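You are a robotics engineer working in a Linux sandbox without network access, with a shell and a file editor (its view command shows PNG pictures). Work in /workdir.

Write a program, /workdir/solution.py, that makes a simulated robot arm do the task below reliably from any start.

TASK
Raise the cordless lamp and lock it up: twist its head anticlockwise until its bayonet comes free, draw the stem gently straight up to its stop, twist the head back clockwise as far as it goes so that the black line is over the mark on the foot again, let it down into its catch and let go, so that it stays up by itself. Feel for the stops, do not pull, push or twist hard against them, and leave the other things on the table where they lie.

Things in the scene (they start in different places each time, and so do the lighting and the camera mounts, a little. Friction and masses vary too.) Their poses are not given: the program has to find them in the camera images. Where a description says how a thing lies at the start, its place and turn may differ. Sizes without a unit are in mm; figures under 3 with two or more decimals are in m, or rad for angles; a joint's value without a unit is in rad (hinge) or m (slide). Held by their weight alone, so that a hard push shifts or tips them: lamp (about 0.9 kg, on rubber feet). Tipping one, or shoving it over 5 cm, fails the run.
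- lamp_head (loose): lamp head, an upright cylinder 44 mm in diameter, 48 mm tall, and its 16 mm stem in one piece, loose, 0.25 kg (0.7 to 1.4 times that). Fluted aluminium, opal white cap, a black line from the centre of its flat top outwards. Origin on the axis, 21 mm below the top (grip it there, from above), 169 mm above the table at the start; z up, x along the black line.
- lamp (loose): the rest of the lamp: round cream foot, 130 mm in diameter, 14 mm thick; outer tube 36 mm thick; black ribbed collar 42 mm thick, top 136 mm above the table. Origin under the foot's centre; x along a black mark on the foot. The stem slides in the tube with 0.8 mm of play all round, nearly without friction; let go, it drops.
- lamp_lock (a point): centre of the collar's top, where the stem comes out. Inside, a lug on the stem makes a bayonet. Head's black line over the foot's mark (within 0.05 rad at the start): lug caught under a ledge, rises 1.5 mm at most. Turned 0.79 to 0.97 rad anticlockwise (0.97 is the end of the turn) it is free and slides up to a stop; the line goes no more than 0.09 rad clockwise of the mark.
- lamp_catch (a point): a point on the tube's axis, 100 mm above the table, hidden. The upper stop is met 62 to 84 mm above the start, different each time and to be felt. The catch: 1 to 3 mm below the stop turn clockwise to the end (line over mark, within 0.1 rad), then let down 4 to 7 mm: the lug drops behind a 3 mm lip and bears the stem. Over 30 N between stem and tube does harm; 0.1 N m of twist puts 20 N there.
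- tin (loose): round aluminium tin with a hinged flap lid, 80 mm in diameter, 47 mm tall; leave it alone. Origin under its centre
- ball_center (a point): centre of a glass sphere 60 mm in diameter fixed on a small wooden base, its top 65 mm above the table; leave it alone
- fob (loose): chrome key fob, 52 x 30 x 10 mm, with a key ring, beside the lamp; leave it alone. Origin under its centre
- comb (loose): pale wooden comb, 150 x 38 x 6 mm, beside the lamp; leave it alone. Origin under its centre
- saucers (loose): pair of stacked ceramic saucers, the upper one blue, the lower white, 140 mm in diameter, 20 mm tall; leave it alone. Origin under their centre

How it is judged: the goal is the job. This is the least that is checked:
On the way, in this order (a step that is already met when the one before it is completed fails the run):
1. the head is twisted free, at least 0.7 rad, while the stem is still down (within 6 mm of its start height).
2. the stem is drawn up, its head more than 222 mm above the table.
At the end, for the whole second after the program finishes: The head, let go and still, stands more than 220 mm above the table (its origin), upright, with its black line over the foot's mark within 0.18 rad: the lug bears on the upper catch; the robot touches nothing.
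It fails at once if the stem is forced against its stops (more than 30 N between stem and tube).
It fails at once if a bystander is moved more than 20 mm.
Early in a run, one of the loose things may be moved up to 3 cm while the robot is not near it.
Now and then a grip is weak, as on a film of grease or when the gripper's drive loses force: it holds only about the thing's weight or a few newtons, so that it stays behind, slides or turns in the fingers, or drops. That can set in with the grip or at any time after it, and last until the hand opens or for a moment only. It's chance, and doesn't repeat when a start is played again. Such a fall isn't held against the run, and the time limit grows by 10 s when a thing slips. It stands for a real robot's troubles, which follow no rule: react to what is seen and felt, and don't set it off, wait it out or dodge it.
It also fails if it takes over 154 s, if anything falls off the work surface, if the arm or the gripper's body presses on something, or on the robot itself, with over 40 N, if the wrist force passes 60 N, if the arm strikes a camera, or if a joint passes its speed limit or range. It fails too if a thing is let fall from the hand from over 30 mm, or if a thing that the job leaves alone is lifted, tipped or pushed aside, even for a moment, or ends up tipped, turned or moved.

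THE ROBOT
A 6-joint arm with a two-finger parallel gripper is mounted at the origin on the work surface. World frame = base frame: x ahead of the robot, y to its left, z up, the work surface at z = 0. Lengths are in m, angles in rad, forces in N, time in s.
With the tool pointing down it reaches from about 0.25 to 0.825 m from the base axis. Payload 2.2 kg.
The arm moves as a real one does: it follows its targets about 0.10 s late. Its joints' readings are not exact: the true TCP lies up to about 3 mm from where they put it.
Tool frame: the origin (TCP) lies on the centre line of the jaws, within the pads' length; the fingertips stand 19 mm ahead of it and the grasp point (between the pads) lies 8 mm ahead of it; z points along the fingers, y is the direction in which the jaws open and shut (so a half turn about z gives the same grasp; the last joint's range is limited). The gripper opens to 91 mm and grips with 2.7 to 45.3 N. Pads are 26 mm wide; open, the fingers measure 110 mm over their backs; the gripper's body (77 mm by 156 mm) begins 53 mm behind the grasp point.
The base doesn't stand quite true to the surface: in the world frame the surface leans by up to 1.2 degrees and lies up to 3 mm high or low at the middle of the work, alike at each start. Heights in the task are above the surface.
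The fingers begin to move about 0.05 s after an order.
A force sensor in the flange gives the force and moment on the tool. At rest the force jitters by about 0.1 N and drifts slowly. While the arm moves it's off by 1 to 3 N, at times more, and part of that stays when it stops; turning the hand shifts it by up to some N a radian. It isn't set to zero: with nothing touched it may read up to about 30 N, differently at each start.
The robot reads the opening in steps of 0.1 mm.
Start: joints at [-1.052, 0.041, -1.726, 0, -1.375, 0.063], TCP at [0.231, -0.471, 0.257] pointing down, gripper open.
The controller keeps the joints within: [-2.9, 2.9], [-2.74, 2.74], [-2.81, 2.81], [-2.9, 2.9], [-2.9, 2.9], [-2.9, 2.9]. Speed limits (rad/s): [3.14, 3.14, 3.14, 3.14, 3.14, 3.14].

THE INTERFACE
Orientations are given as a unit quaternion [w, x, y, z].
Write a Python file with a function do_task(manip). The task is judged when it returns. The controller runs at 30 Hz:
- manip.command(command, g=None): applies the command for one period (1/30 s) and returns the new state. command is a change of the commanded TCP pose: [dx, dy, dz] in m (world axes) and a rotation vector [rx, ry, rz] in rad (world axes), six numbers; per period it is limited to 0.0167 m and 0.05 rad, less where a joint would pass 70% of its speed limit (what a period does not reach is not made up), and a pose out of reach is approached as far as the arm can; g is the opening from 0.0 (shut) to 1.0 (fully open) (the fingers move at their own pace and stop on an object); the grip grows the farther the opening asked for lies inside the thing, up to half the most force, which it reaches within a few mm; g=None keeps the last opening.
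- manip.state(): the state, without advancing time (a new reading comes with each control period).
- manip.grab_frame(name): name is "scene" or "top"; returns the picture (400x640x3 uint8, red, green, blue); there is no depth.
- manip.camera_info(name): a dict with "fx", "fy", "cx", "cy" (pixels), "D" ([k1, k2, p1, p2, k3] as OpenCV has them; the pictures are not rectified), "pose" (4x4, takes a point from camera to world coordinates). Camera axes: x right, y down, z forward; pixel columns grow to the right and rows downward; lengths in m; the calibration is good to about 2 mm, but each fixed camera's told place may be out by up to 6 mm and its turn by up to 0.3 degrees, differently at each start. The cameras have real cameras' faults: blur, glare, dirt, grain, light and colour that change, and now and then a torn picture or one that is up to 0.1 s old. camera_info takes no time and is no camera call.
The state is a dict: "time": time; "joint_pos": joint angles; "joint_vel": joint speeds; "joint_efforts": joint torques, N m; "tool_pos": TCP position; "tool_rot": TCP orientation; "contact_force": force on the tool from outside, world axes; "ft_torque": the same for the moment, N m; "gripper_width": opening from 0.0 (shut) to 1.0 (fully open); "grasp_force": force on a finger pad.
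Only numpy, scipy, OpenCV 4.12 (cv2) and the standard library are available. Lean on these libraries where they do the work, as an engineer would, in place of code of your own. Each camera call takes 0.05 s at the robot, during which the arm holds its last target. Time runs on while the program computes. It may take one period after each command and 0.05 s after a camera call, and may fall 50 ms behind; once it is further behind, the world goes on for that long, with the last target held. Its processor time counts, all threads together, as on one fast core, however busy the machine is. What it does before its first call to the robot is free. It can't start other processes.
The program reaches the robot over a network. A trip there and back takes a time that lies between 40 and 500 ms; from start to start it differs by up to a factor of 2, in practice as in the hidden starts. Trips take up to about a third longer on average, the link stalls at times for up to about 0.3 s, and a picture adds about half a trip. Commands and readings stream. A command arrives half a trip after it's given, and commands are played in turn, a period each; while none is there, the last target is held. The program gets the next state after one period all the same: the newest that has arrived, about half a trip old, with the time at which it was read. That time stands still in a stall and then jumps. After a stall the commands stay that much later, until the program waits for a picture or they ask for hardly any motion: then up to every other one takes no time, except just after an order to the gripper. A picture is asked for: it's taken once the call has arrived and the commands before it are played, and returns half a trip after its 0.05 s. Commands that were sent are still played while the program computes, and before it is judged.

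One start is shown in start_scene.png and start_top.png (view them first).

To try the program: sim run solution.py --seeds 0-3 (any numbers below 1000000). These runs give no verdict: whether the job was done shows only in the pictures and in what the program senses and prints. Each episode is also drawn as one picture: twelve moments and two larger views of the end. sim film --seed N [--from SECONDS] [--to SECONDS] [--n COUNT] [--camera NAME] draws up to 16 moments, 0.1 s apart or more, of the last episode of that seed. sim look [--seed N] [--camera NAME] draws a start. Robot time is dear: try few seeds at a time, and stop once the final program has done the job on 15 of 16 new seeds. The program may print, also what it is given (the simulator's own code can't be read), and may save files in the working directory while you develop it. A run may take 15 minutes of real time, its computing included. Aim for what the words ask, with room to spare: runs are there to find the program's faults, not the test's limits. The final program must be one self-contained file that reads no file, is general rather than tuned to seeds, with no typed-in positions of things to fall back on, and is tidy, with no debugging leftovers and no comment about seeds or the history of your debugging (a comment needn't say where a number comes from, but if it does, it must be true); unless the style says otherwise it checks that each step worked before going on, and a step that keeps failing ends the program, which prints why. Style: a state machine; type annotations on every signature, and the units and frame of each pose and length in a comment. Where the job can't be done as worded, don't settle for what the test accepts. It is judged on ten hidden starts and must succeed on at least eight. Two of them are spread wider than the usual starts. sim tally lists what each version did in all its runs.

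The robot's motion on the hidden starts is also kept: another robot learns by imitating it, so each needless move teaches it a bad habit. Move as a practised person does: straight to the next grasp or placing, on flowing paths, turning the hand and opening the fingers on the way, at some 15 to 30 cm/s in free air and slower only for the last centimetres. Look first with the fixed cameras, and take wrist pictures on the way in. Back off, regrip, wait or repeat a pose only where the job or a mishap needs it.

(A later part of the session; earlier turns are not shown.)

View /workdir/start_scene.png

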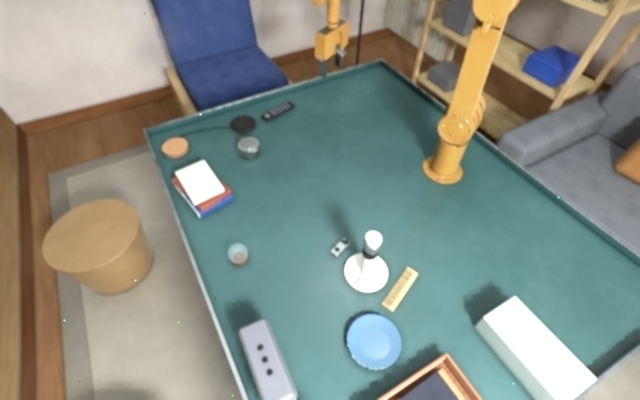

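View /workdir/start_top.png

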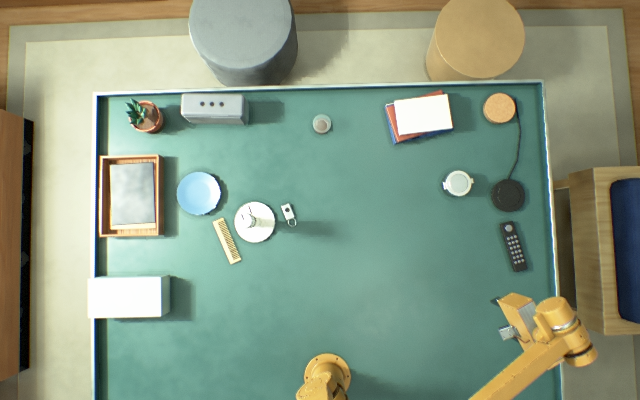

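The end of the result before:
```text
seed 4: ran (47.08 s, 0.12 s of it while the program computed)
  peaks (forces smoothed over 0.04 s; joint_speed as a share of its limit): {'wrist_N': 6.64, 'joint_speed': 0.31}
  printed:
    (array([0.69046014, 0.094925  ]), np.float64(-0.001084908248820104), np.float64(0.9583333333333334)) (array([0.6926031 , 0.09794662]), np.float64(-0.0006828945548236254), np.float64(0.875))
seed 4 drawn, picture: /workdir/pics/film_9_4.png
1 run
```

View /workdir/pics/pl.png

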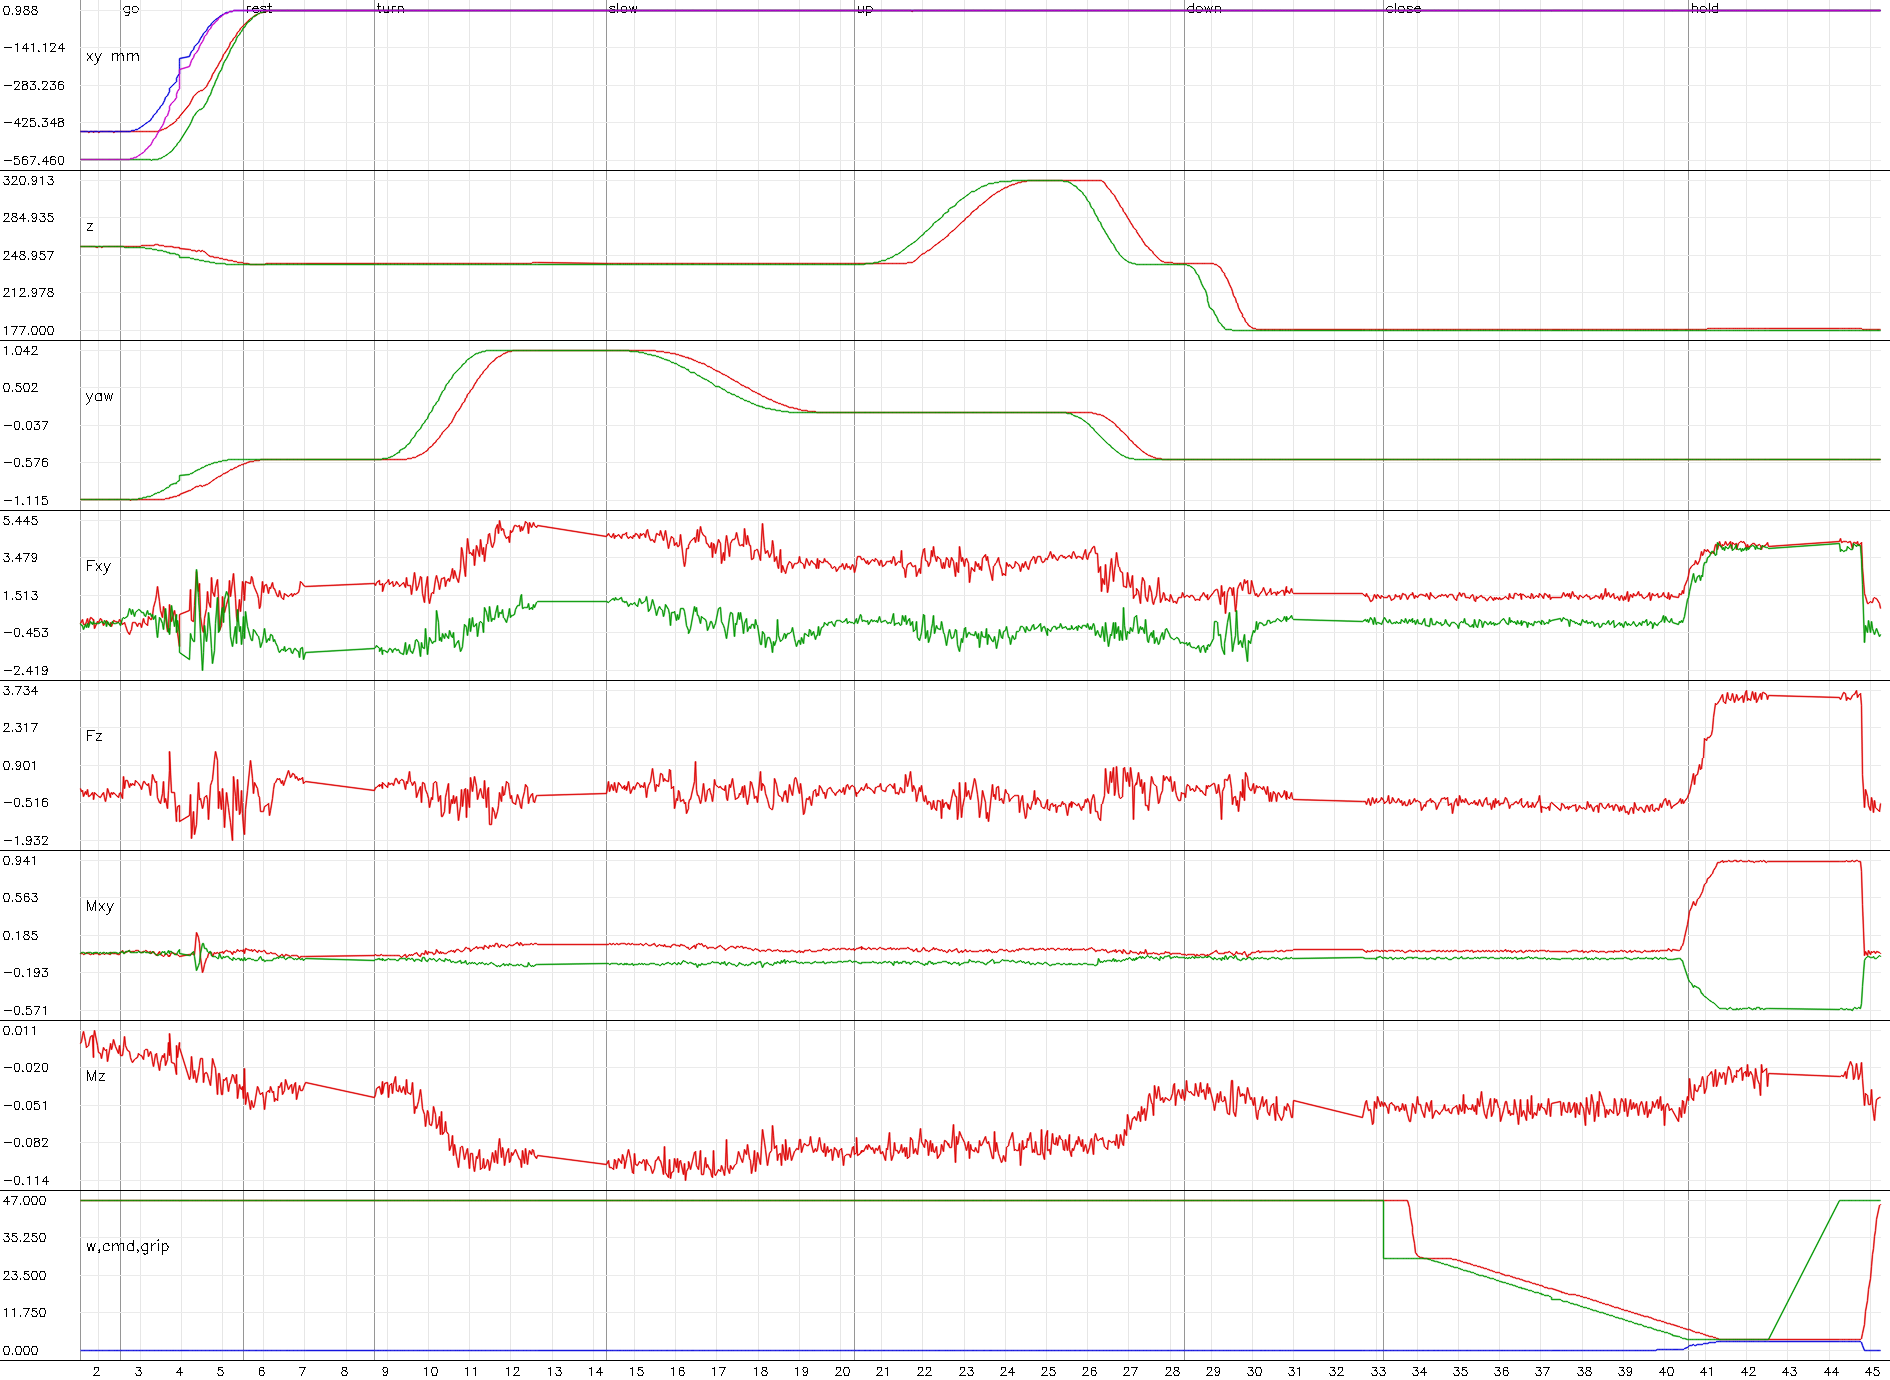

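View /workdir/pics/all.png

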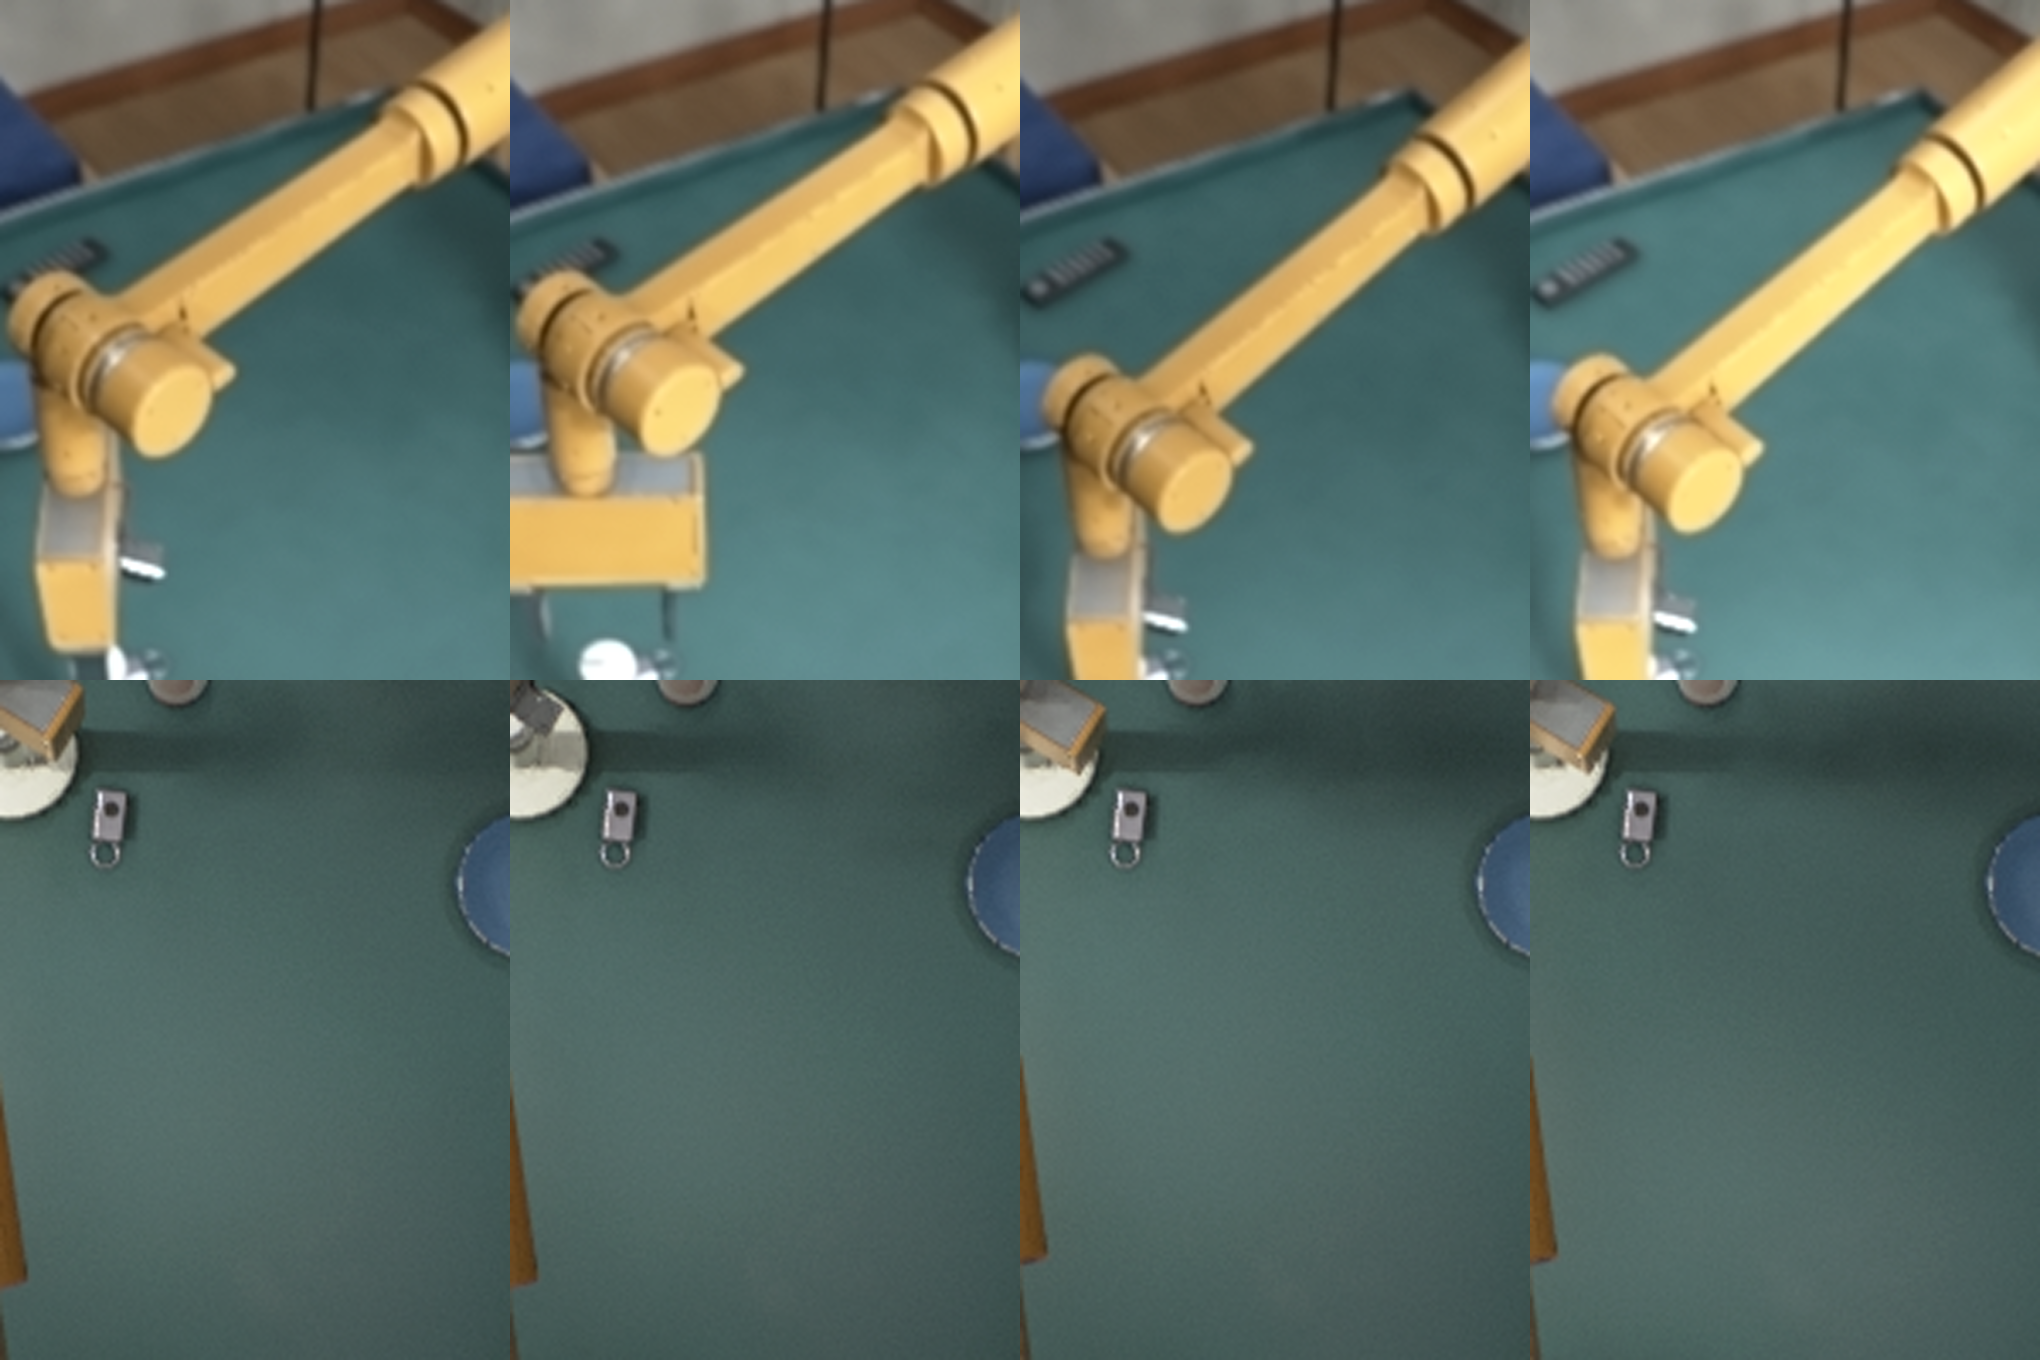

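```bash
cd /workdir; python3 -c "
import pickle,cv2,numpy as np
np.set_printoptions(precision=3,suppress=True,linewidth=200)
o=pickle.load(open('d/e1.pkl','rb'));p=o['pics']
cv2.imwrite('pics/all.png',np.hstack([cv2.resize(p[k,'scene'][140:290,245:345],None,fx=5,fy=5,interpolation=2) for k in '1234'])[...,::-1])
L=o['log'];F0=np.mean([np.r_[l['contact_force'],l['ft_torque']] for l in L if 37<l['time']<39],0)
for l in L:
  if 39.4<l['time']<41.6: print('%.3f w %.2f c %.2f gf %.2f'%(l['time'],l['gripper_width']*91,l['cg']*91,l['grasp_force']),np.r_[l['contact_force'],l['ft_torque']]-F0,(l['tool_pos']-l['cp'])*1e3)
E=np.array([l['joint_efforts'] for l in L if 35<l['time']<39]);print(E.mean(0),E.std(0))
for l in L[::15]: print(l['tag'],'%.2f'%l['time'],l['joint_efforts'],l['joint_pos'][5].round(4))
"
```

View /workdir/pics/all.png

```text
39.442 w 54.89 c 51.87 gf 0.00 [ 0.09  -0.141 -0.032 -0.007 -0.002  0.005] [ 0.19  -0.351  0.827]
39.475 w 54.75 c 51.73 gf 0.00 [-0.043  0.087 -0.103 -0.011 -0.003  0.002] [ 0.186 -0.349  0.821]
39.475 w 54.75 c 51.60 gf 0.00 [-0.043  0.087 -0.103 -0.011 -0.003  0.002] [ 0.186 -0.349  0.821]
39.508 w 54.62 c 51.47 gf 0.00 [-0.112  0.005 -0.203  0.003 -0.    -0.006] [ 0.187 -0.352  0.828]
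39.558 w 54.48 c 51.33 gf 0.00 [ 0.     0.16   0.044 -0.006  0.013  0.005] [ 0.192 -0.352  0.824]
39.592 w 54.34 c 51.20 gf 0.00 [ 0.006 -0.16   0.032  0.001  0.002 -0.008] [ 0.188 -0.343  0.824]
39.642 w 54.07 c 51.07 gf 0.00 [ 0.215 -0.038 -0.165 -0.004  0.005 -0.002] [ 0.183 -0.352  0.819]
39.667 w 54.07 c 50.93 gf 0.00 [-0.234  0.081  0.055  0.    -0.001 -0.005] [ 0.186 -0.351  0.829]
39.700 w 53.94 c 50.80 gf 0.00 [ 0.122 -0.083  0.104  0.003 -0.003  0.002] [ 0.19  -0.353  0.825]
39.717 w 53.80 c 50.67 gf 0.00 [ 0.114 -0.282 -0.097 -0.001 -0.007  0.005] [ 0.188 -0.348  0.828]
39.750 w 53.67 c 50.53 gf 0.00 [ 0.026  0.005 -0.159  0.008  0.007  0.   ] [ 0.192 -0.353  0.83 ]
39.792 w 53.53 c 50.40 gf 0.00 [ 0.031 -0.099 -0.079 -0.003  0.011  0.002] [ 0.184 -0.344  0.813]
39.825 w 53.40 c 50.27 gf 0.01 [ 0.124 -0.141 -0.078  0.01   0.     0.006] [ 0.195 -0.357  0.833]
39.867 w 53.26 c 50.13 gf 0.00 [-0.072 -0.022 -0.127 -0.002 -0.004 -0.001] [ 0.189 -0.35   0.831]
39.908 w 53.13 c 50.00 gf 0.00 [-0.024  0.038  0.138  0.008  0.007  0.009] [ 0.189 -0.351  0.822]
39.942 w 52.99 c 49.87 gf 0.01 [-0.013  0.088 -0.014  0.004  0.003 -0.003] [ 0.193 -0.35   0.828]
39.975 w 52.85 c 49.73 gf 0.02 [ 0.185  0.37   0.214  0.006 -0.004  0.003] [ 0.189 -0.351  0.824]
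40.008 w 52.72 c 49.60 gf 0.02 [-0.001  0.004  0.266  0.011  0.002 -0.015] [ 0.192 -0.35   0.827]
40.033 w 52.58 c 49.47 gf 0.02 [-0.027  0.331  0.296  0.005  0.011 -0.   ] [ 0.19  -0.347  0.823]
40.067 w 52.45 c 49.33 gf 0.02 [-0.118  0.14   0.059  0.012 -0.008  0.003] [ 0.194 -0.353  0.826]
40.092 w 52.31 c 49.20 gf 0.04 [ 0.171  0.085  0.225  0.032 -0.004  0.002] [ 0.191 -0.348  0.823]
40.125 w 52.18 c 49.07 gf 0.04 [-0.165 -0.012  0.222  0.021 -0.014 -0.003] [ 0.192 -0.349  0.831]
40.167 w 52.04 c 48.93 gf 0.02 [ 0.116  0.227 -0.061 -0.002 -0.006 -0.001] [ 0.19  -0.347  0.828]
40.192 w 51.91 c 48.80 gf 0.04 [-0.015 -0.005  0.018  0.019 -0.009 -0.002] [ 0.193 -0.344  0.83 ]
40.192 w 51.91 c 48.67 gf 0.04 [-0.015 -0.005  0.018  0.019 -0.009 -0.002] [ 0.193 -0.344  0.83 ]
40.192 w 51.91 c 48.53 gf 0.04 [-0.015 -0.005  0.018  0.019 -0.009 -0.002] [ 0.193 -0.344  0.83 ]
40.192 w 51.91 c 48.40 gf 0.04 [-0.015 -0.005  0.018  0.019 -0.009 -0.002] [ 0.193 -0.344  0.83 ]
40.342 w 51.36 c 48.27 gf 0.03 [-0.06  -0.082  0.178  0.009 -0.001 -0.011] [ 0.191 -0.346  0.829]
40.375 w 51.23 c 48.13 gf 0.04 [0.156 0.078 0.225 0.003 0.003 0.   ] [ 0.191 -0.34   0.831]
40.383 w 51.09 c 48.00 gf 0.06 [ 0.076 -0.001  0.329  0.015 -0.002 -0.004] [ 0.194 -0.344  0.825]
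40.417 w 50.96 c 47.87 gf 0.12 [ 0.091  0.104  0.131  0.046 -0.02  -0.008] [ 0.198 -0.34   0.829]
40.433 w 50.96 c 47.73 gf 0.17 [ 0.304  0.005  0.267  0.057 -0.02   0.006] [ 0.202 -0.335  0.843]
40.458 w 50.82 c 47.60 gf 0.30 [ 0.15   0.168  0.13   0.092 -0.063  0.005] [ 0.202 -0.318  0.835]
40.492 w 50.69 c 47.47 gf 0.48 [ 0.515  0.336  0.189  0.137 -0.086 -0.005] [ 0.217 -0.303  0.846]
40.558 w 50.41 c 47.33 gf 0.92 [ 0.883  1.211  0.358  0.269 -0.18   0.009] [ 0.233 -0.255  0.863]
40.583 w 50.41 c 47.33 gf 1.08 [ 1.062  1.329  0.447  0.33  -0.207  0.005] [ 0.237 -0.235  0.857]
40.617 w 50.28 c 47.33 gf 1.27 [ 1.416  1.627  0.552  0.406 -0.235  0.024] [ 0.246 -0.225  0.865]
40.650 w 50.14 c 47.33 gf 1.38 [ 1.554  2.132  0.867  0.44  -0.25   0.009] [ 0.252 -0.199  0.88 ]
40.708 w 49.87 c 47.33 gf 1.57 [ 1.649  2.553  1.269  0.506 -0.291  0.006] [ 0.269 -0.187  0.902]
40.733 w 49.74 c 47.33 gf 1.51 [ 1.665  2.243  0.851  0.468 -0.276  0.019] [ 0.361 -0.176  0.897]
40.767 w 49.60 c 47.33 gf 1.45 [ 1.863  2.106  1.199  0.463 -0.278  0.014] [ 0.492 -0.159  0.9  ]
40.808 w 49.47 c 47.33 gf 1.58 [ 1.642  2.446  1.206  0.52  -0.293  0.013] [ 0.505 -0.127  0.905]
40.842 w 49.33 c 47.33 gf 1.67 [ 1.849  2.453  1.591  0.546 -0.303  0.018] [ 0.537 -0.133  0.918]
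40.875 w 49.20 c 47.33 gf 1.75 [ 2.068  2.211  1.404  0.565 -0.322  0.018] [ 0.557 -0.106  0.916]
40.908 w 49.06 c 47.33 gf 1.83 [ 2.333  2.453  1.464  0.585 -0.353  0.022] [ 0.587 -0.107  0.927]
40.917 w 49.06 c 47.33 gf 1.86 [ 2.16   2.44   1.818  0.607 -0.348  0.026] [ 0.599 -0.09   0.937]
40.950 w 48.92 c 47.33 gf 1.94 [ 2.256  2.953  1.879  0.639 -0.372  0.023] [ 0.63  -0.085  0.947]
40.983 w 48.79 c 47.33 gf 2.03 [ 2.429  3.181  2.57   0.67  -0.384  0.012] [ 0.65  -0.064  0.952]
41.017 w 48.65 c 47.33 gf 2.10 [ 2.347  3.178  2.509  0.693 -0.393  0.017] [ 0.678 -0.055  0.954]
41.050 w 48.52 c 47.33 gf 2.17 [ 2.458  3.439  2.613  0.733 -0.403  0.026] [ 0.704 -0.036  0.974]
41.083 w 48.38 c 47.33 gf 2.24 [ 2.295  3.489  2.616  0.74  -0.422  0.027] [ 0.72  -0.036  0.975]
41.142 w 48.25 c 47.33 gf 2.32 [ 2.229  3.752  2.741  0.774 -0.435  0.03 ] [ 0.763 -0.022  0.995]
41.167 w 48.11 c 47.33 gf 2.36 [ 2.283  3.721  2.907  0.785 -0.44   0.027] [ 0.779 -0.01   1.006]
41.200 w 47.98 c 47.33 gf 2.42 [ 2.247  3.736  3.384  0.811 -0.447  0.018] [ 0.8   -0.002  1.015]
41.242 w 47.84 c 47.33 gf 2.48 [ 2.705  3.516  3.899  0.842 -0.465  0.032] [0.824 0.007 1.036]
41.275 w 47.70 c 47.33 gf 2.53 [ 2.702  3.596  3.857  0.864 -0.476  0.017] [0.84  0.016 1.046]
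41.300 w 47.57 c 47.33 gf 2.58 [ 2.46   4.191  3.896  0.891 -0.486  0.02 ] [0.856 0.026 1.045]
41.333 w 47.43 c 47.33 gf 2.61 [ 2.886  4.056  4.031  0.898 -0.5    0.029] [0.877 0.037 1.068]
41.375 w 47.43 c 47.33 gf 2.63 [ 2.532  3.989  4.178  0.901 -0.505  0.024] [0.882 0.041 1.058]
41.408 w 47.43 c 47.33 gf 2.64 [ 2.715  3.827  4.232  0.911 -0.499  0.026] [0.887 0.037 1.056]
41.442 w 47.43 c 47.33 gf 2.64 [ 2.636  3.961  3.995  0.897 -0.502  0.029] [0.889 0.036 1.067]
41.458 w 47.43 c 47.33 gf 2.64 [ 2.709  3.772  3.927  0.909 -0.499  0.028] [0.89  0.035 1.062]
41.492 w 47.43 c 47.33 gf 2.64 [ 2.88   3.981  3.895  0.905 -0.499  0.019] [0.894 0.03  1.068]
41.533 w 47.43 c 47.33 gf 2.64 [ 2.637  3.904  4.3    0.908 -0.51   0.03 ] [0.89  0.03  1.063]
41.567 w 47.43 c 47.33 gf 2.64 [ 2.722  3.878  4.077  0.914 -0.499  0.034] [0.898 0.042 1.07 ]
[ -1.902 -16.18    5.929  -1.961   1.225   0.303] [0.004 0.005 0.005 0.004 0.004 0.004]
 1.54 [  0.072 -13.924  12.715  -0.445  -0.045  -0.004] 0.0626
 2.03 [  0.088 -13.916  12.721  -0.448  -0.037   0.   ] 0.0626
go 2.53 [  0.297 -23.822  10.987  -0.658   1.689   0.062] 0.0626
go 3.04 [  0.486 -22.219  10.277  -0.878   1.419   0.086] 0.0626
go 3.54 [  5.743 -24.646   5.174  -1.096   1.408   0.333] 0.076
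go 3.97 [  6.842 -21.625   5.486  -1.219   1.406   0.36 ] 0.1647
go 4.54 [19.003  2.598 13.375 -1.009  1.518  0.383] 0.3751
go 5.03 [ 3.762  0.147 22.533 -1.199  1.127  0.352] 0.6014
rest 5.52 [  2.944 -10.114  21.028  -1.241  -1.589   0.322] 0.6972
rest 6.03 [  3.005 -16.461  18.931  -1.32   -1.512   0.331] 0.715
rest 6.50 [  3.948 -14.732  19.757  -1.506  -1.456   0.313] 0.7157
turn 8.70 [  3.729 -14.775  19.77   -2.02   -1.457   0.294] 0.7157
turn 9.20 [  3.732 -14.767  19.767  -2.011  -1.449   0.293] 0.7157
turn 9.68 [  2.949 -14.886  19.703  -1.444  -1.432  -0.353] 0.684
turn 10.20 [  2.568 -15.284  19.473  -1.201  -1.333  -0.413] 0.4445
turn 10.69 [  2.261 -15.475  19.404  -0.962  -1.279  -0.436] 0.0493
turn 11.19 [  1.93  -15.11   19.718  -0.667  -1.375  -0.417] -0.4242
turn 11.70 [  1.757 -14.587  20.112  -0.507  -1.533  -0.357] -0.7568
turn 12.20 [ -0.629 -13.912  20.916   0.975  -1.78   -0.317] -0.8542
slow 14.33 [ -3.226 -14.803  19.716   0.981   0.111  -0.256] -0.8556
slow 14.82 [ -3.231 -14.816  19.718   0.983   0.106  -0.262] -0.8556
slow 15.32 [ -3.114 -16.373  18.574   1.011   0.344   0.317] -0.8533
slow 15.85 [ -2.815 -19.958  15.943   1.054   0.922   0.337] -0.8154
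slow 16.32 [ -2.491 -23.406  13.434   1.02    1.519   0.346] -0.741
slow 16.85 [ -1.932 -27.853  10.169   0.84    1.389   0.356] -0.6035
slow 17.34 [ -1.806 -28.254   9.868   0.755   1.457   0.36 ] -0.4457
slow 17.85 [ -1.687 -28.432   9.726   0.653   1.504   0.358] -0.2763
slow 18.35 [ -0.938 -31.491   7.42    0.172   1.66    0.352] -0.1296
slow 18.84 [  0.385 -32.354   6.379  -0.682   1.227   0.334] -0.0253
slow 19.35 [  1.821 -32.132   6.327  -1.651   0.7     0.324] 0.0313
slow 19.85 [  3.263 -31.783   6.334  -1.704   0.169   0.313] 0.045
up 20.35 [  4.092 -31.443   6.349  -1.731  -0.348   0.309] 0.0452
up 20.84 [  3.727 -31.105   6.359  -1.771  -0.869   0.297] 0.0452
up 21.34 [  3.419 -32.039   8.634  -1.808  -1.418   0.279] 0.0452
up 21.84 [  2.697 -32.65   20.104  -1.849  -1.496   0.271] 0.0452
up 22.32 [  1.989 -32.491  20.078  -1.873  -1.502   0.259] 0.0452
up 22.85 [  1.229 -32.356  20.128  -1.91   -1.516   0.241] 0.0452
up 23.35 [  0.494 -32.258  20.09   -1.946  -1.504   0.218] 0.0452
up 23.82 [ -0.201 -32.211  19.991  -1.982  -1.488   0.203] 0.0452
up 24.35 [ -0.964 -32.091  19.871  -2.014  -1.464   0.197] 0.0452
up 24.85 [ -1.699 -31.697  19.898  -2.056  -1.457   0.166] 0.0452
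up 25.35 [ -2.418 -31.32   19.904  -1.688  -1.451   0.143] 0.0452
up 25.84 [ -3.137 -30.949  19.901  -1.682  -1.445   0.129] 0.0452
up 26.33 [ -3.799 -30.858   4.119  -1.189   1.456   0.358] 0.0822
up 26.84 [ -3.69  -24.07    5.912  -1.26    1.543   0.39 ] 0.3152
up 27.33 [ -3.507 -14.718   6.447  -1.418   1.496   0.365] 0.5988
up 27.84 [ -3.36  -15.297   6.641  -1.484   1.433   0.322] 0.7141
down 28.35 [ -3.173 -14.793   6.348  -1.534   1.435   0.306] 0.7157
down 28.85 [ -2.989 -14.771   6.332  -1.583   1.428   0.268] 0.7158
down 29.33 [ -2.816 -13.688   5.284  -1.628   1.568   0.235] 0.7157
down 29.84 [ -2.631 -15.721   6.52   -1.688   1.461   0.246] 0.7157
down 30.34 [ -2.446 -15.797   6.286  -1.761   1.433   0.262] 0.7157
down 30.83 [ -2.269 -15.924   6.168  -1.828   1.373   0.278] 0.7157
down 33.00 [ -1.899 -16.185   5.93   -1.967   1.221   0.31 ] 0.7158
close 33.51 [ -1.901 -16.185   5.926  -1.965   1.223   0.312] 0.7157
close 34.00 [ -1.905 -16.18    5.93   -1.968   1.217   0.305] 0.7157
close 34.47 [ -1.907 -16.174   5.937  -1.964   1.223   0.304] 0.7157
close 35.01 [ -1.906 -16.183   5.923  -1.957   1.226   0.306] 0.7158
close 35.47 [ -1.895 -16.184   5.933  -1.966   1.229   0.309] 0.7157
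close 35.99 [ -1.898 -16.176   5.93   -1.961   1.222   0.306] 0.7157
close 36.50 [ -1.9   -16.174   5.933  -1.955   1.227   0.299] 0.7158
close 37.01 [ -1.897 -16.181   5.929  -1.957   1.223   0.302] 0.7157
close 37.49 [ -1.899 -16.184   5.924  -1.963   1.231   0.304] 0.7158
close 38.01 [ -1.9   -16.178   5.93   -1.954   1.224   0.303] 0.7157
close 38.51 [ -1.909 -16.177   5.935  -1.962   1.222   0.307] 0.7158
close 39.00 [ -1.91  -16.176   5.923  -1.948   1.224   0.304] 0.7158
close 39.48 [ -1.902 -16.179   5.932  -1.965   1.232   0.306] 0.7157
close 40.01 [ -1.909 -16.168   5.93   -1.965   1.22    0.313] 0.7157
close 40.46 [ -1.9   -16.177   5.927  -1.96    1.233   0.307] 0.7158
hold 40.98 [ -1.901 -16.188   5.943  -1.962   0.722   0.304] 0.7157
hold 41.49 [ -1.905 -16.181   5.933  -1.964   0.477   0.307] 0.7157
hold 41.99 [ -1.903 -16.176   5.925  -1.96    0.48    0.303] 0.7157
hold 42.48 [ -1.899 -16.184   5.927  -1.962   0.483   0.302] 0.7157
hold 44.66 [ -1.909 -16.187   5.938  -1.966   0.489   0.307] 0.7157
hold 45.12 [ -1.895 -16.187   5.933  -1.68    0.487   0.302] 0.7158
```

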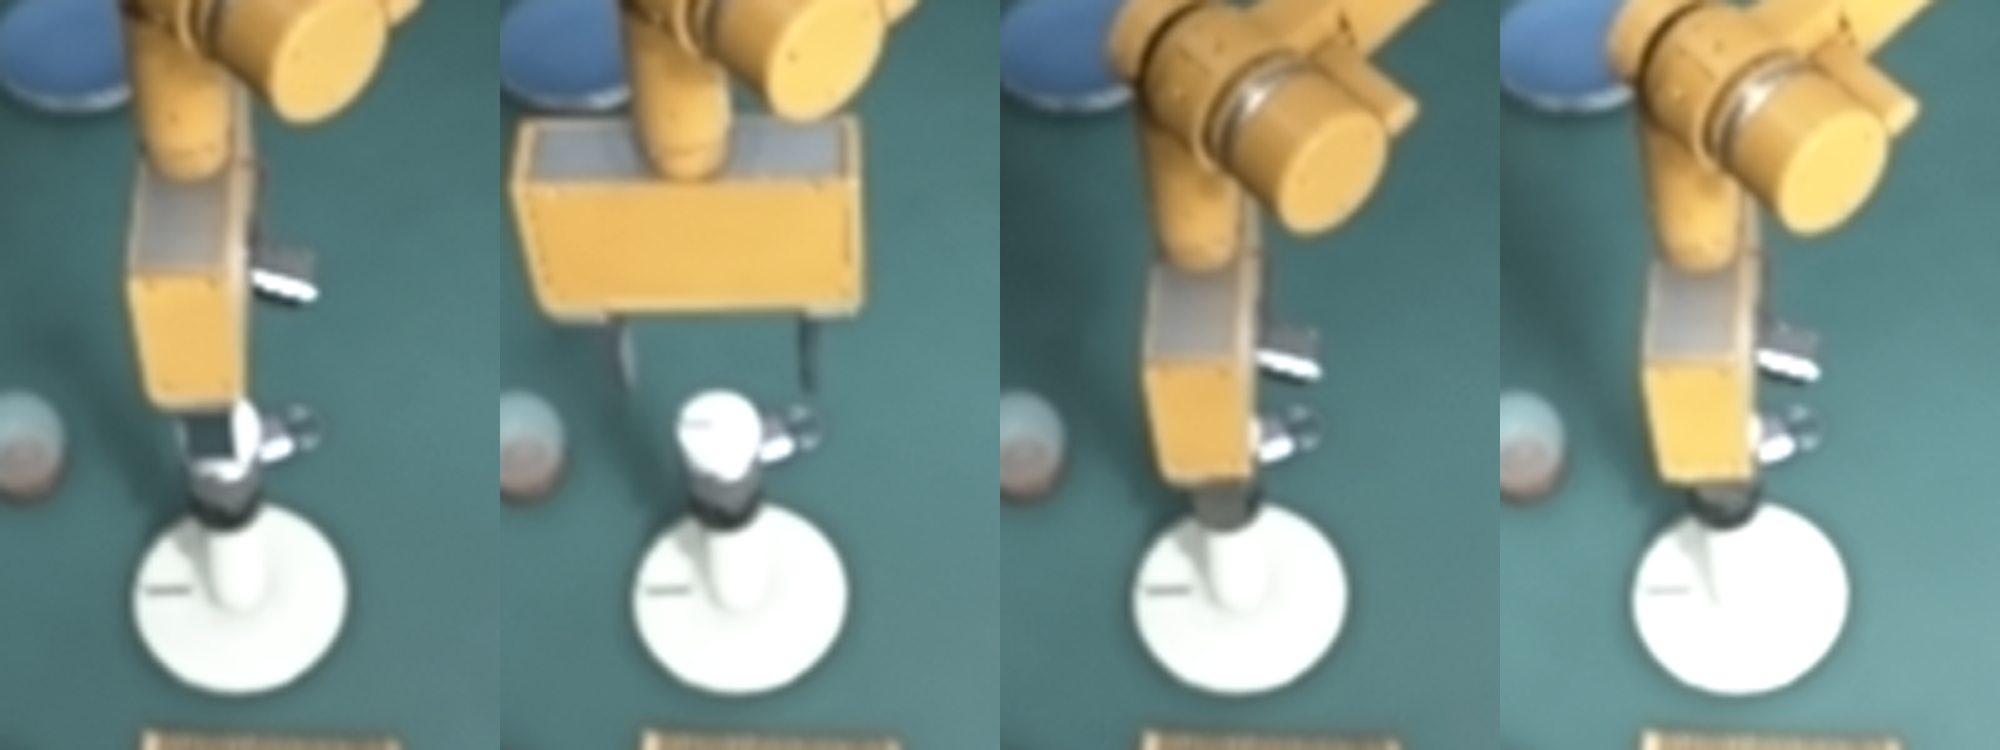

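```bash
cd /workdir; cat > e2b.py <<'E'
def do_task(m):
    a=A(m);out=[]
    for p in [(.33,-.3),(.66,-.27),(.66,.21),(.3,.24)]:
        a.move([*p,.26],0,2,g=.3);a.move([*p,.034],0,1.8);a.wait(1.2);F0=a.F()
        while a.p[2]>.005:
            a.step(a.p-[0,0,.003/30])
            if a.F(2)[2]-F0[2]>3:break
        out.append(a.s['tool_pos']-[0,0,.019]);a.move([*p,.26],0,1.5)
    out=np.array(out);print(out);A_=np.c_[out[:,:2]-[.55,0],np.ones(4)];k=np.linalg.lstsq(A_,out[:,2],rcond=None)[0];print(k,A_@k-out[:,2])
E
(sed '/^if __name__/,$d' vis.py; cat lib.py e2b.py) > e2.py; sim run e2.py --seeds 0;sim run e2.py --seeds 7
```

```text
seed 0: ran (52.99 s)
  peaks (forces smoothed over 0.04 s; joint_speed as a share of its limit): {'wrist_N': 31.32, 'joint_speed': 0.26}
  printed:
    [[ 0.33023912 -0.30054033  0.00210633]
     [ 0.66023867 -0.2703141   0.00159147]
     [ 0.66011251  0.2094554  -0.00349867]
     [ 0.30004616  0.23940195 -0.00355837]]
    [-0.00065777 -0.01056411 -0.00120301] [ 1.01462277e-05 -1.13659121e-05  1.05190939e-05 -9.29940949e-06]
seed 0 drawn, picture: /workdir/pics/film_10_0.png
1 run
seed 7: ran (50.41 s)
  peaks (forces smoothed over 0.04 s; joint_speed as a share of its limit): {'wrist_N': 29.06, 'joint_speed': 0.26}
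  printed:
    [[ 0.33023616 -0.30054309  0.00211219]
     [ 0.66024501 -0.27032837  0.00159413]
     [ 0.660003    0.20986695  0.00239859]
     [ 0.29987281  0.2395308  -0.00355965]]
    [ 0.00823967 -0.00486515  0.00100281] [-0.00145797  0.00163225 -0.00151042  0.00133615]
seed 7 drawn, picture: /workdir/pics/film_11_7.png
1 run
```

```bash
cd /workdir; python3 -c "
import pickle,cv2,numpy as np
from scipy.spatial.transform import Rotation as Rot
np.set_printoptions(precision=3,suppress=True,linewidth=200)
o=pickle.load(open('d/e1.pkl','rb'));L=o['log']
for i in range(0,len(L)-200,20):
  S=L[i:i+20];R=Rot.from_quat(np.roll([l['tool_rot'] for l in S],-1,1));F=np.array([l['contact_force'] for l in S]);M=np.array([l['ft_torque'] for l in S])
  x=R.apply([1,0,0]).mean(0)
  print(S[0]['tag'].ljust(5),'%.2f'%np.arctan2(x[1],x[0]),F.mean(0),M.mean(0),'|',R.inv().apply(F).mean(0),R.inv().apply(M).mean(0))
"
```

View /workdir/pics/film_11_7.png

```text
      -1.12 [-8.167 -0.935 -2.316] [-0.043  0.225  0.056] | [-2.751  7.745  2.32 ] [-0.221 -0.061 -0.055]
      -1.12 [-8.31  -0.71  -2.137] [-0.033  0.229  0.051] | [-3.018  7.774  2.138] [-0.22  -0.071 -0.051]
go    -1.11 [-7.829 -0.533 -1.996] [-0.028  0.226  0.045] | [-2.978  7.263  1.987] [-0.215 -0.075 -0.046]
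go    -1.07 [-7.983 -1.393 -2.629] [-0.059  0.227  0.049] | [-2.631  7.678  2.62 ] [-0.227 -0.057 -0.049]
go    -0.90 [-7.159 -1.458 -2.488] [-0.048  0.21   0.033] | [-3.285  6.527  2.484] [-0.194 -0.092 -0.033]
go    -0.69 [-7.06  -0.847 -2.634] [-0.022  0.17   0.023] | [-4.903  5.171  2.63 ] [-0.126 -0.116 -0.023]
rest  -0.55 [-6.442 -1.503 -2.527] [-0.016  0.158  0.013] | [-4.702  4.668  2.509] [-0.097 -0.126 -0.013]
rest  -0.53 [-6.684 -2.191 -1.783] [-0.058  0.172  0.017] | [-4.66   5.272  1.774] [-0.137 -0.119 -0.018]
rest  -0.53 [-6.189 -2.335 -1.926] [-0.062  0.16   0.019] | [-4.164  5.142  1.919] [-0.135 -0.107 -0.019]
turn  -0.51 [-6.163 -2.254 -1.927] [-0.056  0.159  0.015] | [-4.266  4.985  1.921] [-0.127 -0.111 -0.016]
turn  -0.26 [-6.322 -1.681 -2.353] [-0.033  0.157 -0.009] | [-5.598  3.273  2.346] [-0.072 -0.142  0.008]
turn  0.28 [-5.082 -1.442 -2.414] [-0.002  0.13  -0.035] | [-5.164  0.072  2.408] [ 0.031 -0.122  0.035]
turn  0.83 [-3.859 -0.606 -2.562] [ 0.031  0.11  -0.039] | [-3.047 -2.376  2.557] [ 0.1   -0.051  0.038]
turn  1.03 [-3.329 -0.185 -2.375] [ 0.051  0.102 -0.037] | [-1.868 -2.761  2.372] [ 0.114 -0.009  0.037]
turn  1.04 [-3.498  0.238 -2.145] [ 0.055  0.111 -0.041] | [-1.568 -3.138  2.143] [ 0.124 -0.009  0.042]
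slow  1.04 [-3.654  0.145 -1.992] [ 0.053  0.113 -0.043] | [-1.733 -3.221  1.99 ] [ 0.124 -0.012  0.043]
slow  1.00 [-3.827 -0.354 -1.995] [ 0.04   0.114 -0.044] | [-2.37  -3.024  1.992] [ 0.117 -0.028  0.045]
slow  0.88 [-4.053 -0.732 -2.367] [ 0.031  0.118 -0.045] | [-3.125 -2.672  2.362] [ 0.111 -0.05   0.045]
slow  0.69 [-4.18  -0.911 -2.166] [ 0.02   0.118 -0.047] | [-3.788 -1.967  2.157] [ 0.09  -0.078  0.047]
slow  0.47 [-4.11  -1.069 -2.2  ] [ 0.008  0.114 -0.036] | [-4.13  -0.898  2.192] [ 0.058 -0.097  0.036]
slow  0.28 [-4.907 -1.681 -2.354] [-0.012  0.126 -0.033] | [-5.192  0.25   2.343] [ 0.023 -0.124  0.033]
slow  0.17 [-5.108 -1.595 -2.296] [-0.016  0.13  -0.03 ] | [-5.312  0.699  2.283] [ 0.006 -0.131  0.03 ]
slow  0.14 [-5.182 -0.901 -2.179] [ 0.003  0.133 -0.033] | [-5.262  0.167  2.167] [ 0.022 -0.132  0.033]
slow  0.14 [-5.061 -0.777 -2.107] [ 0.009  0.132 -0.032] | [-5.125  0.063  2.096] [ 0.027 -0.129  0.032]
up    0.14 [-4.974 -0.821 -2.066] [ 0.007  0.128 -0.032] | [-5.043  0.118  2.057] [ 0.025 -0.125  0.032]
up    0.14 [-5.205 -1.084 -2.157] [-0.001  0.126 -0.03 ] | [-5.302  0.345  2.168] [ 0.016 -0.125  0.03 ]
up    0.14 [-4.978 -1.289 -2.663] [-0.007  0.126 -0.029] | [-5.113  0.58   2.656] [ 0.011 -0.126  0.029]
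up    0.14 [-5.209 -1.641 -2.467] [-0.016  0.132 -0.028] | [-5.391  0.896  2.459] [ 0.002 -0.133  0.028]
up    0.14 [-5.189 -1.654 -2.519] [-0.014  0.137 -0.031] | [-5.373  0.912  2.51 ] [ 0.005 -0.137  0.031]
up    0.14 [-5.101 -1.254 -2.588] [-0.     0.128 -0.03 ] | [-5.231  0.528  2.579] [ 0.017 -0.127  0.03 ]
up    0.14 [-4.813 -1.16  -2.726] [ 0.004  0.114 -0.027] | [-4.932  0.474  2.718] [ 0.02  -0.113  0.027]
up    0.14 [-4.656 -1.117 -2.694] [ 0.003  0.112 -0.029] | [-4.771  0.455  2.686] [ 0.019 -0.111  0.029]
up    0.04 [-5.414 -1.407 -2.285] [-0.012  0.14  -0.025] | [-5.458  1.205  2.259] [-0.008 -0.139  0.025]
up    -0.31 [-6.393 -1.166 -2.01 ] [-0.031  0.17  -0.007] | [-5.695  3.093  1.948] [-0.082 -0.15   0.007]
up    -0.52 [-6.849 -1.612 -1.991] [-0.039  0.179  0.012] | [-5.155  4.803  1.957] [-0.123 -0.136 -0.012]
up    -0.53 [-6.881 -2.045 -2.206] [-0.052  0.178  0.016] | [-4.906  5.244  2.198] [-0.135 -0.127 -0.017]
down  -0.53 [-6.764 -1.682 -2.072] [-0.039  0.176  0.012] | [-4.989  4.872  2.062] [-0.123 -0.132 -0.012]
down  -0.53 [-6.529 -1.662 -2.222] [-0.039  0.17   0.009] | [-4.795  4.735  2.219] [-0.12  -0.127 -0.01 ]
down  -0.53 [-6.603 -0.806 -2.266] [-0.018  0.171  0.002] | [-5.293  4.034  2.257] [-0.102 -0.139 -0.002]
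down  -0.53 [-6.771 -0.765 -2.508] [-0.013  0.172  0.002] | [-5.459  4.084  2.498] [-0.098 -0.142 -0.002]
down  -0.53 [-6.857 -0.807 -2.57 ] [-0.015  0.172  0.003] | [-5.512  4.163  2.561] [-0.1   -0.141 -0.003]
close -0.53 [-6.796 -0.873 -2.624] [-0.016  0.172  0.003] | [-5.426  4.189  2.615] [-0.1   -0.14  -0.003]
close -0.53 [-6.782 -0.919 -2.602] [-0.016  0.171  0.002] | [-5.391  4.222  2.593] [-0.101 -0.139 -0.002]
close -0.53 [-6.89  -0.929 -2.635] [-0.017  0.173  0.003] | [-5.479  4.286  2.626] [-0.103 -0.141 -0.003]
close -0.53 [-6.873 -0.854 -2.638] [-0.017  0.173  0.002] | [-5.503  4.212  2.629] [-0.102 -0.14  -0.002]
close -0.53 [-6.806 -0.891 -2.698] [-0.016  0.173  0.001] | [-5.426  4.21   2.689] [-0.101 -0.141 -0.001]
```

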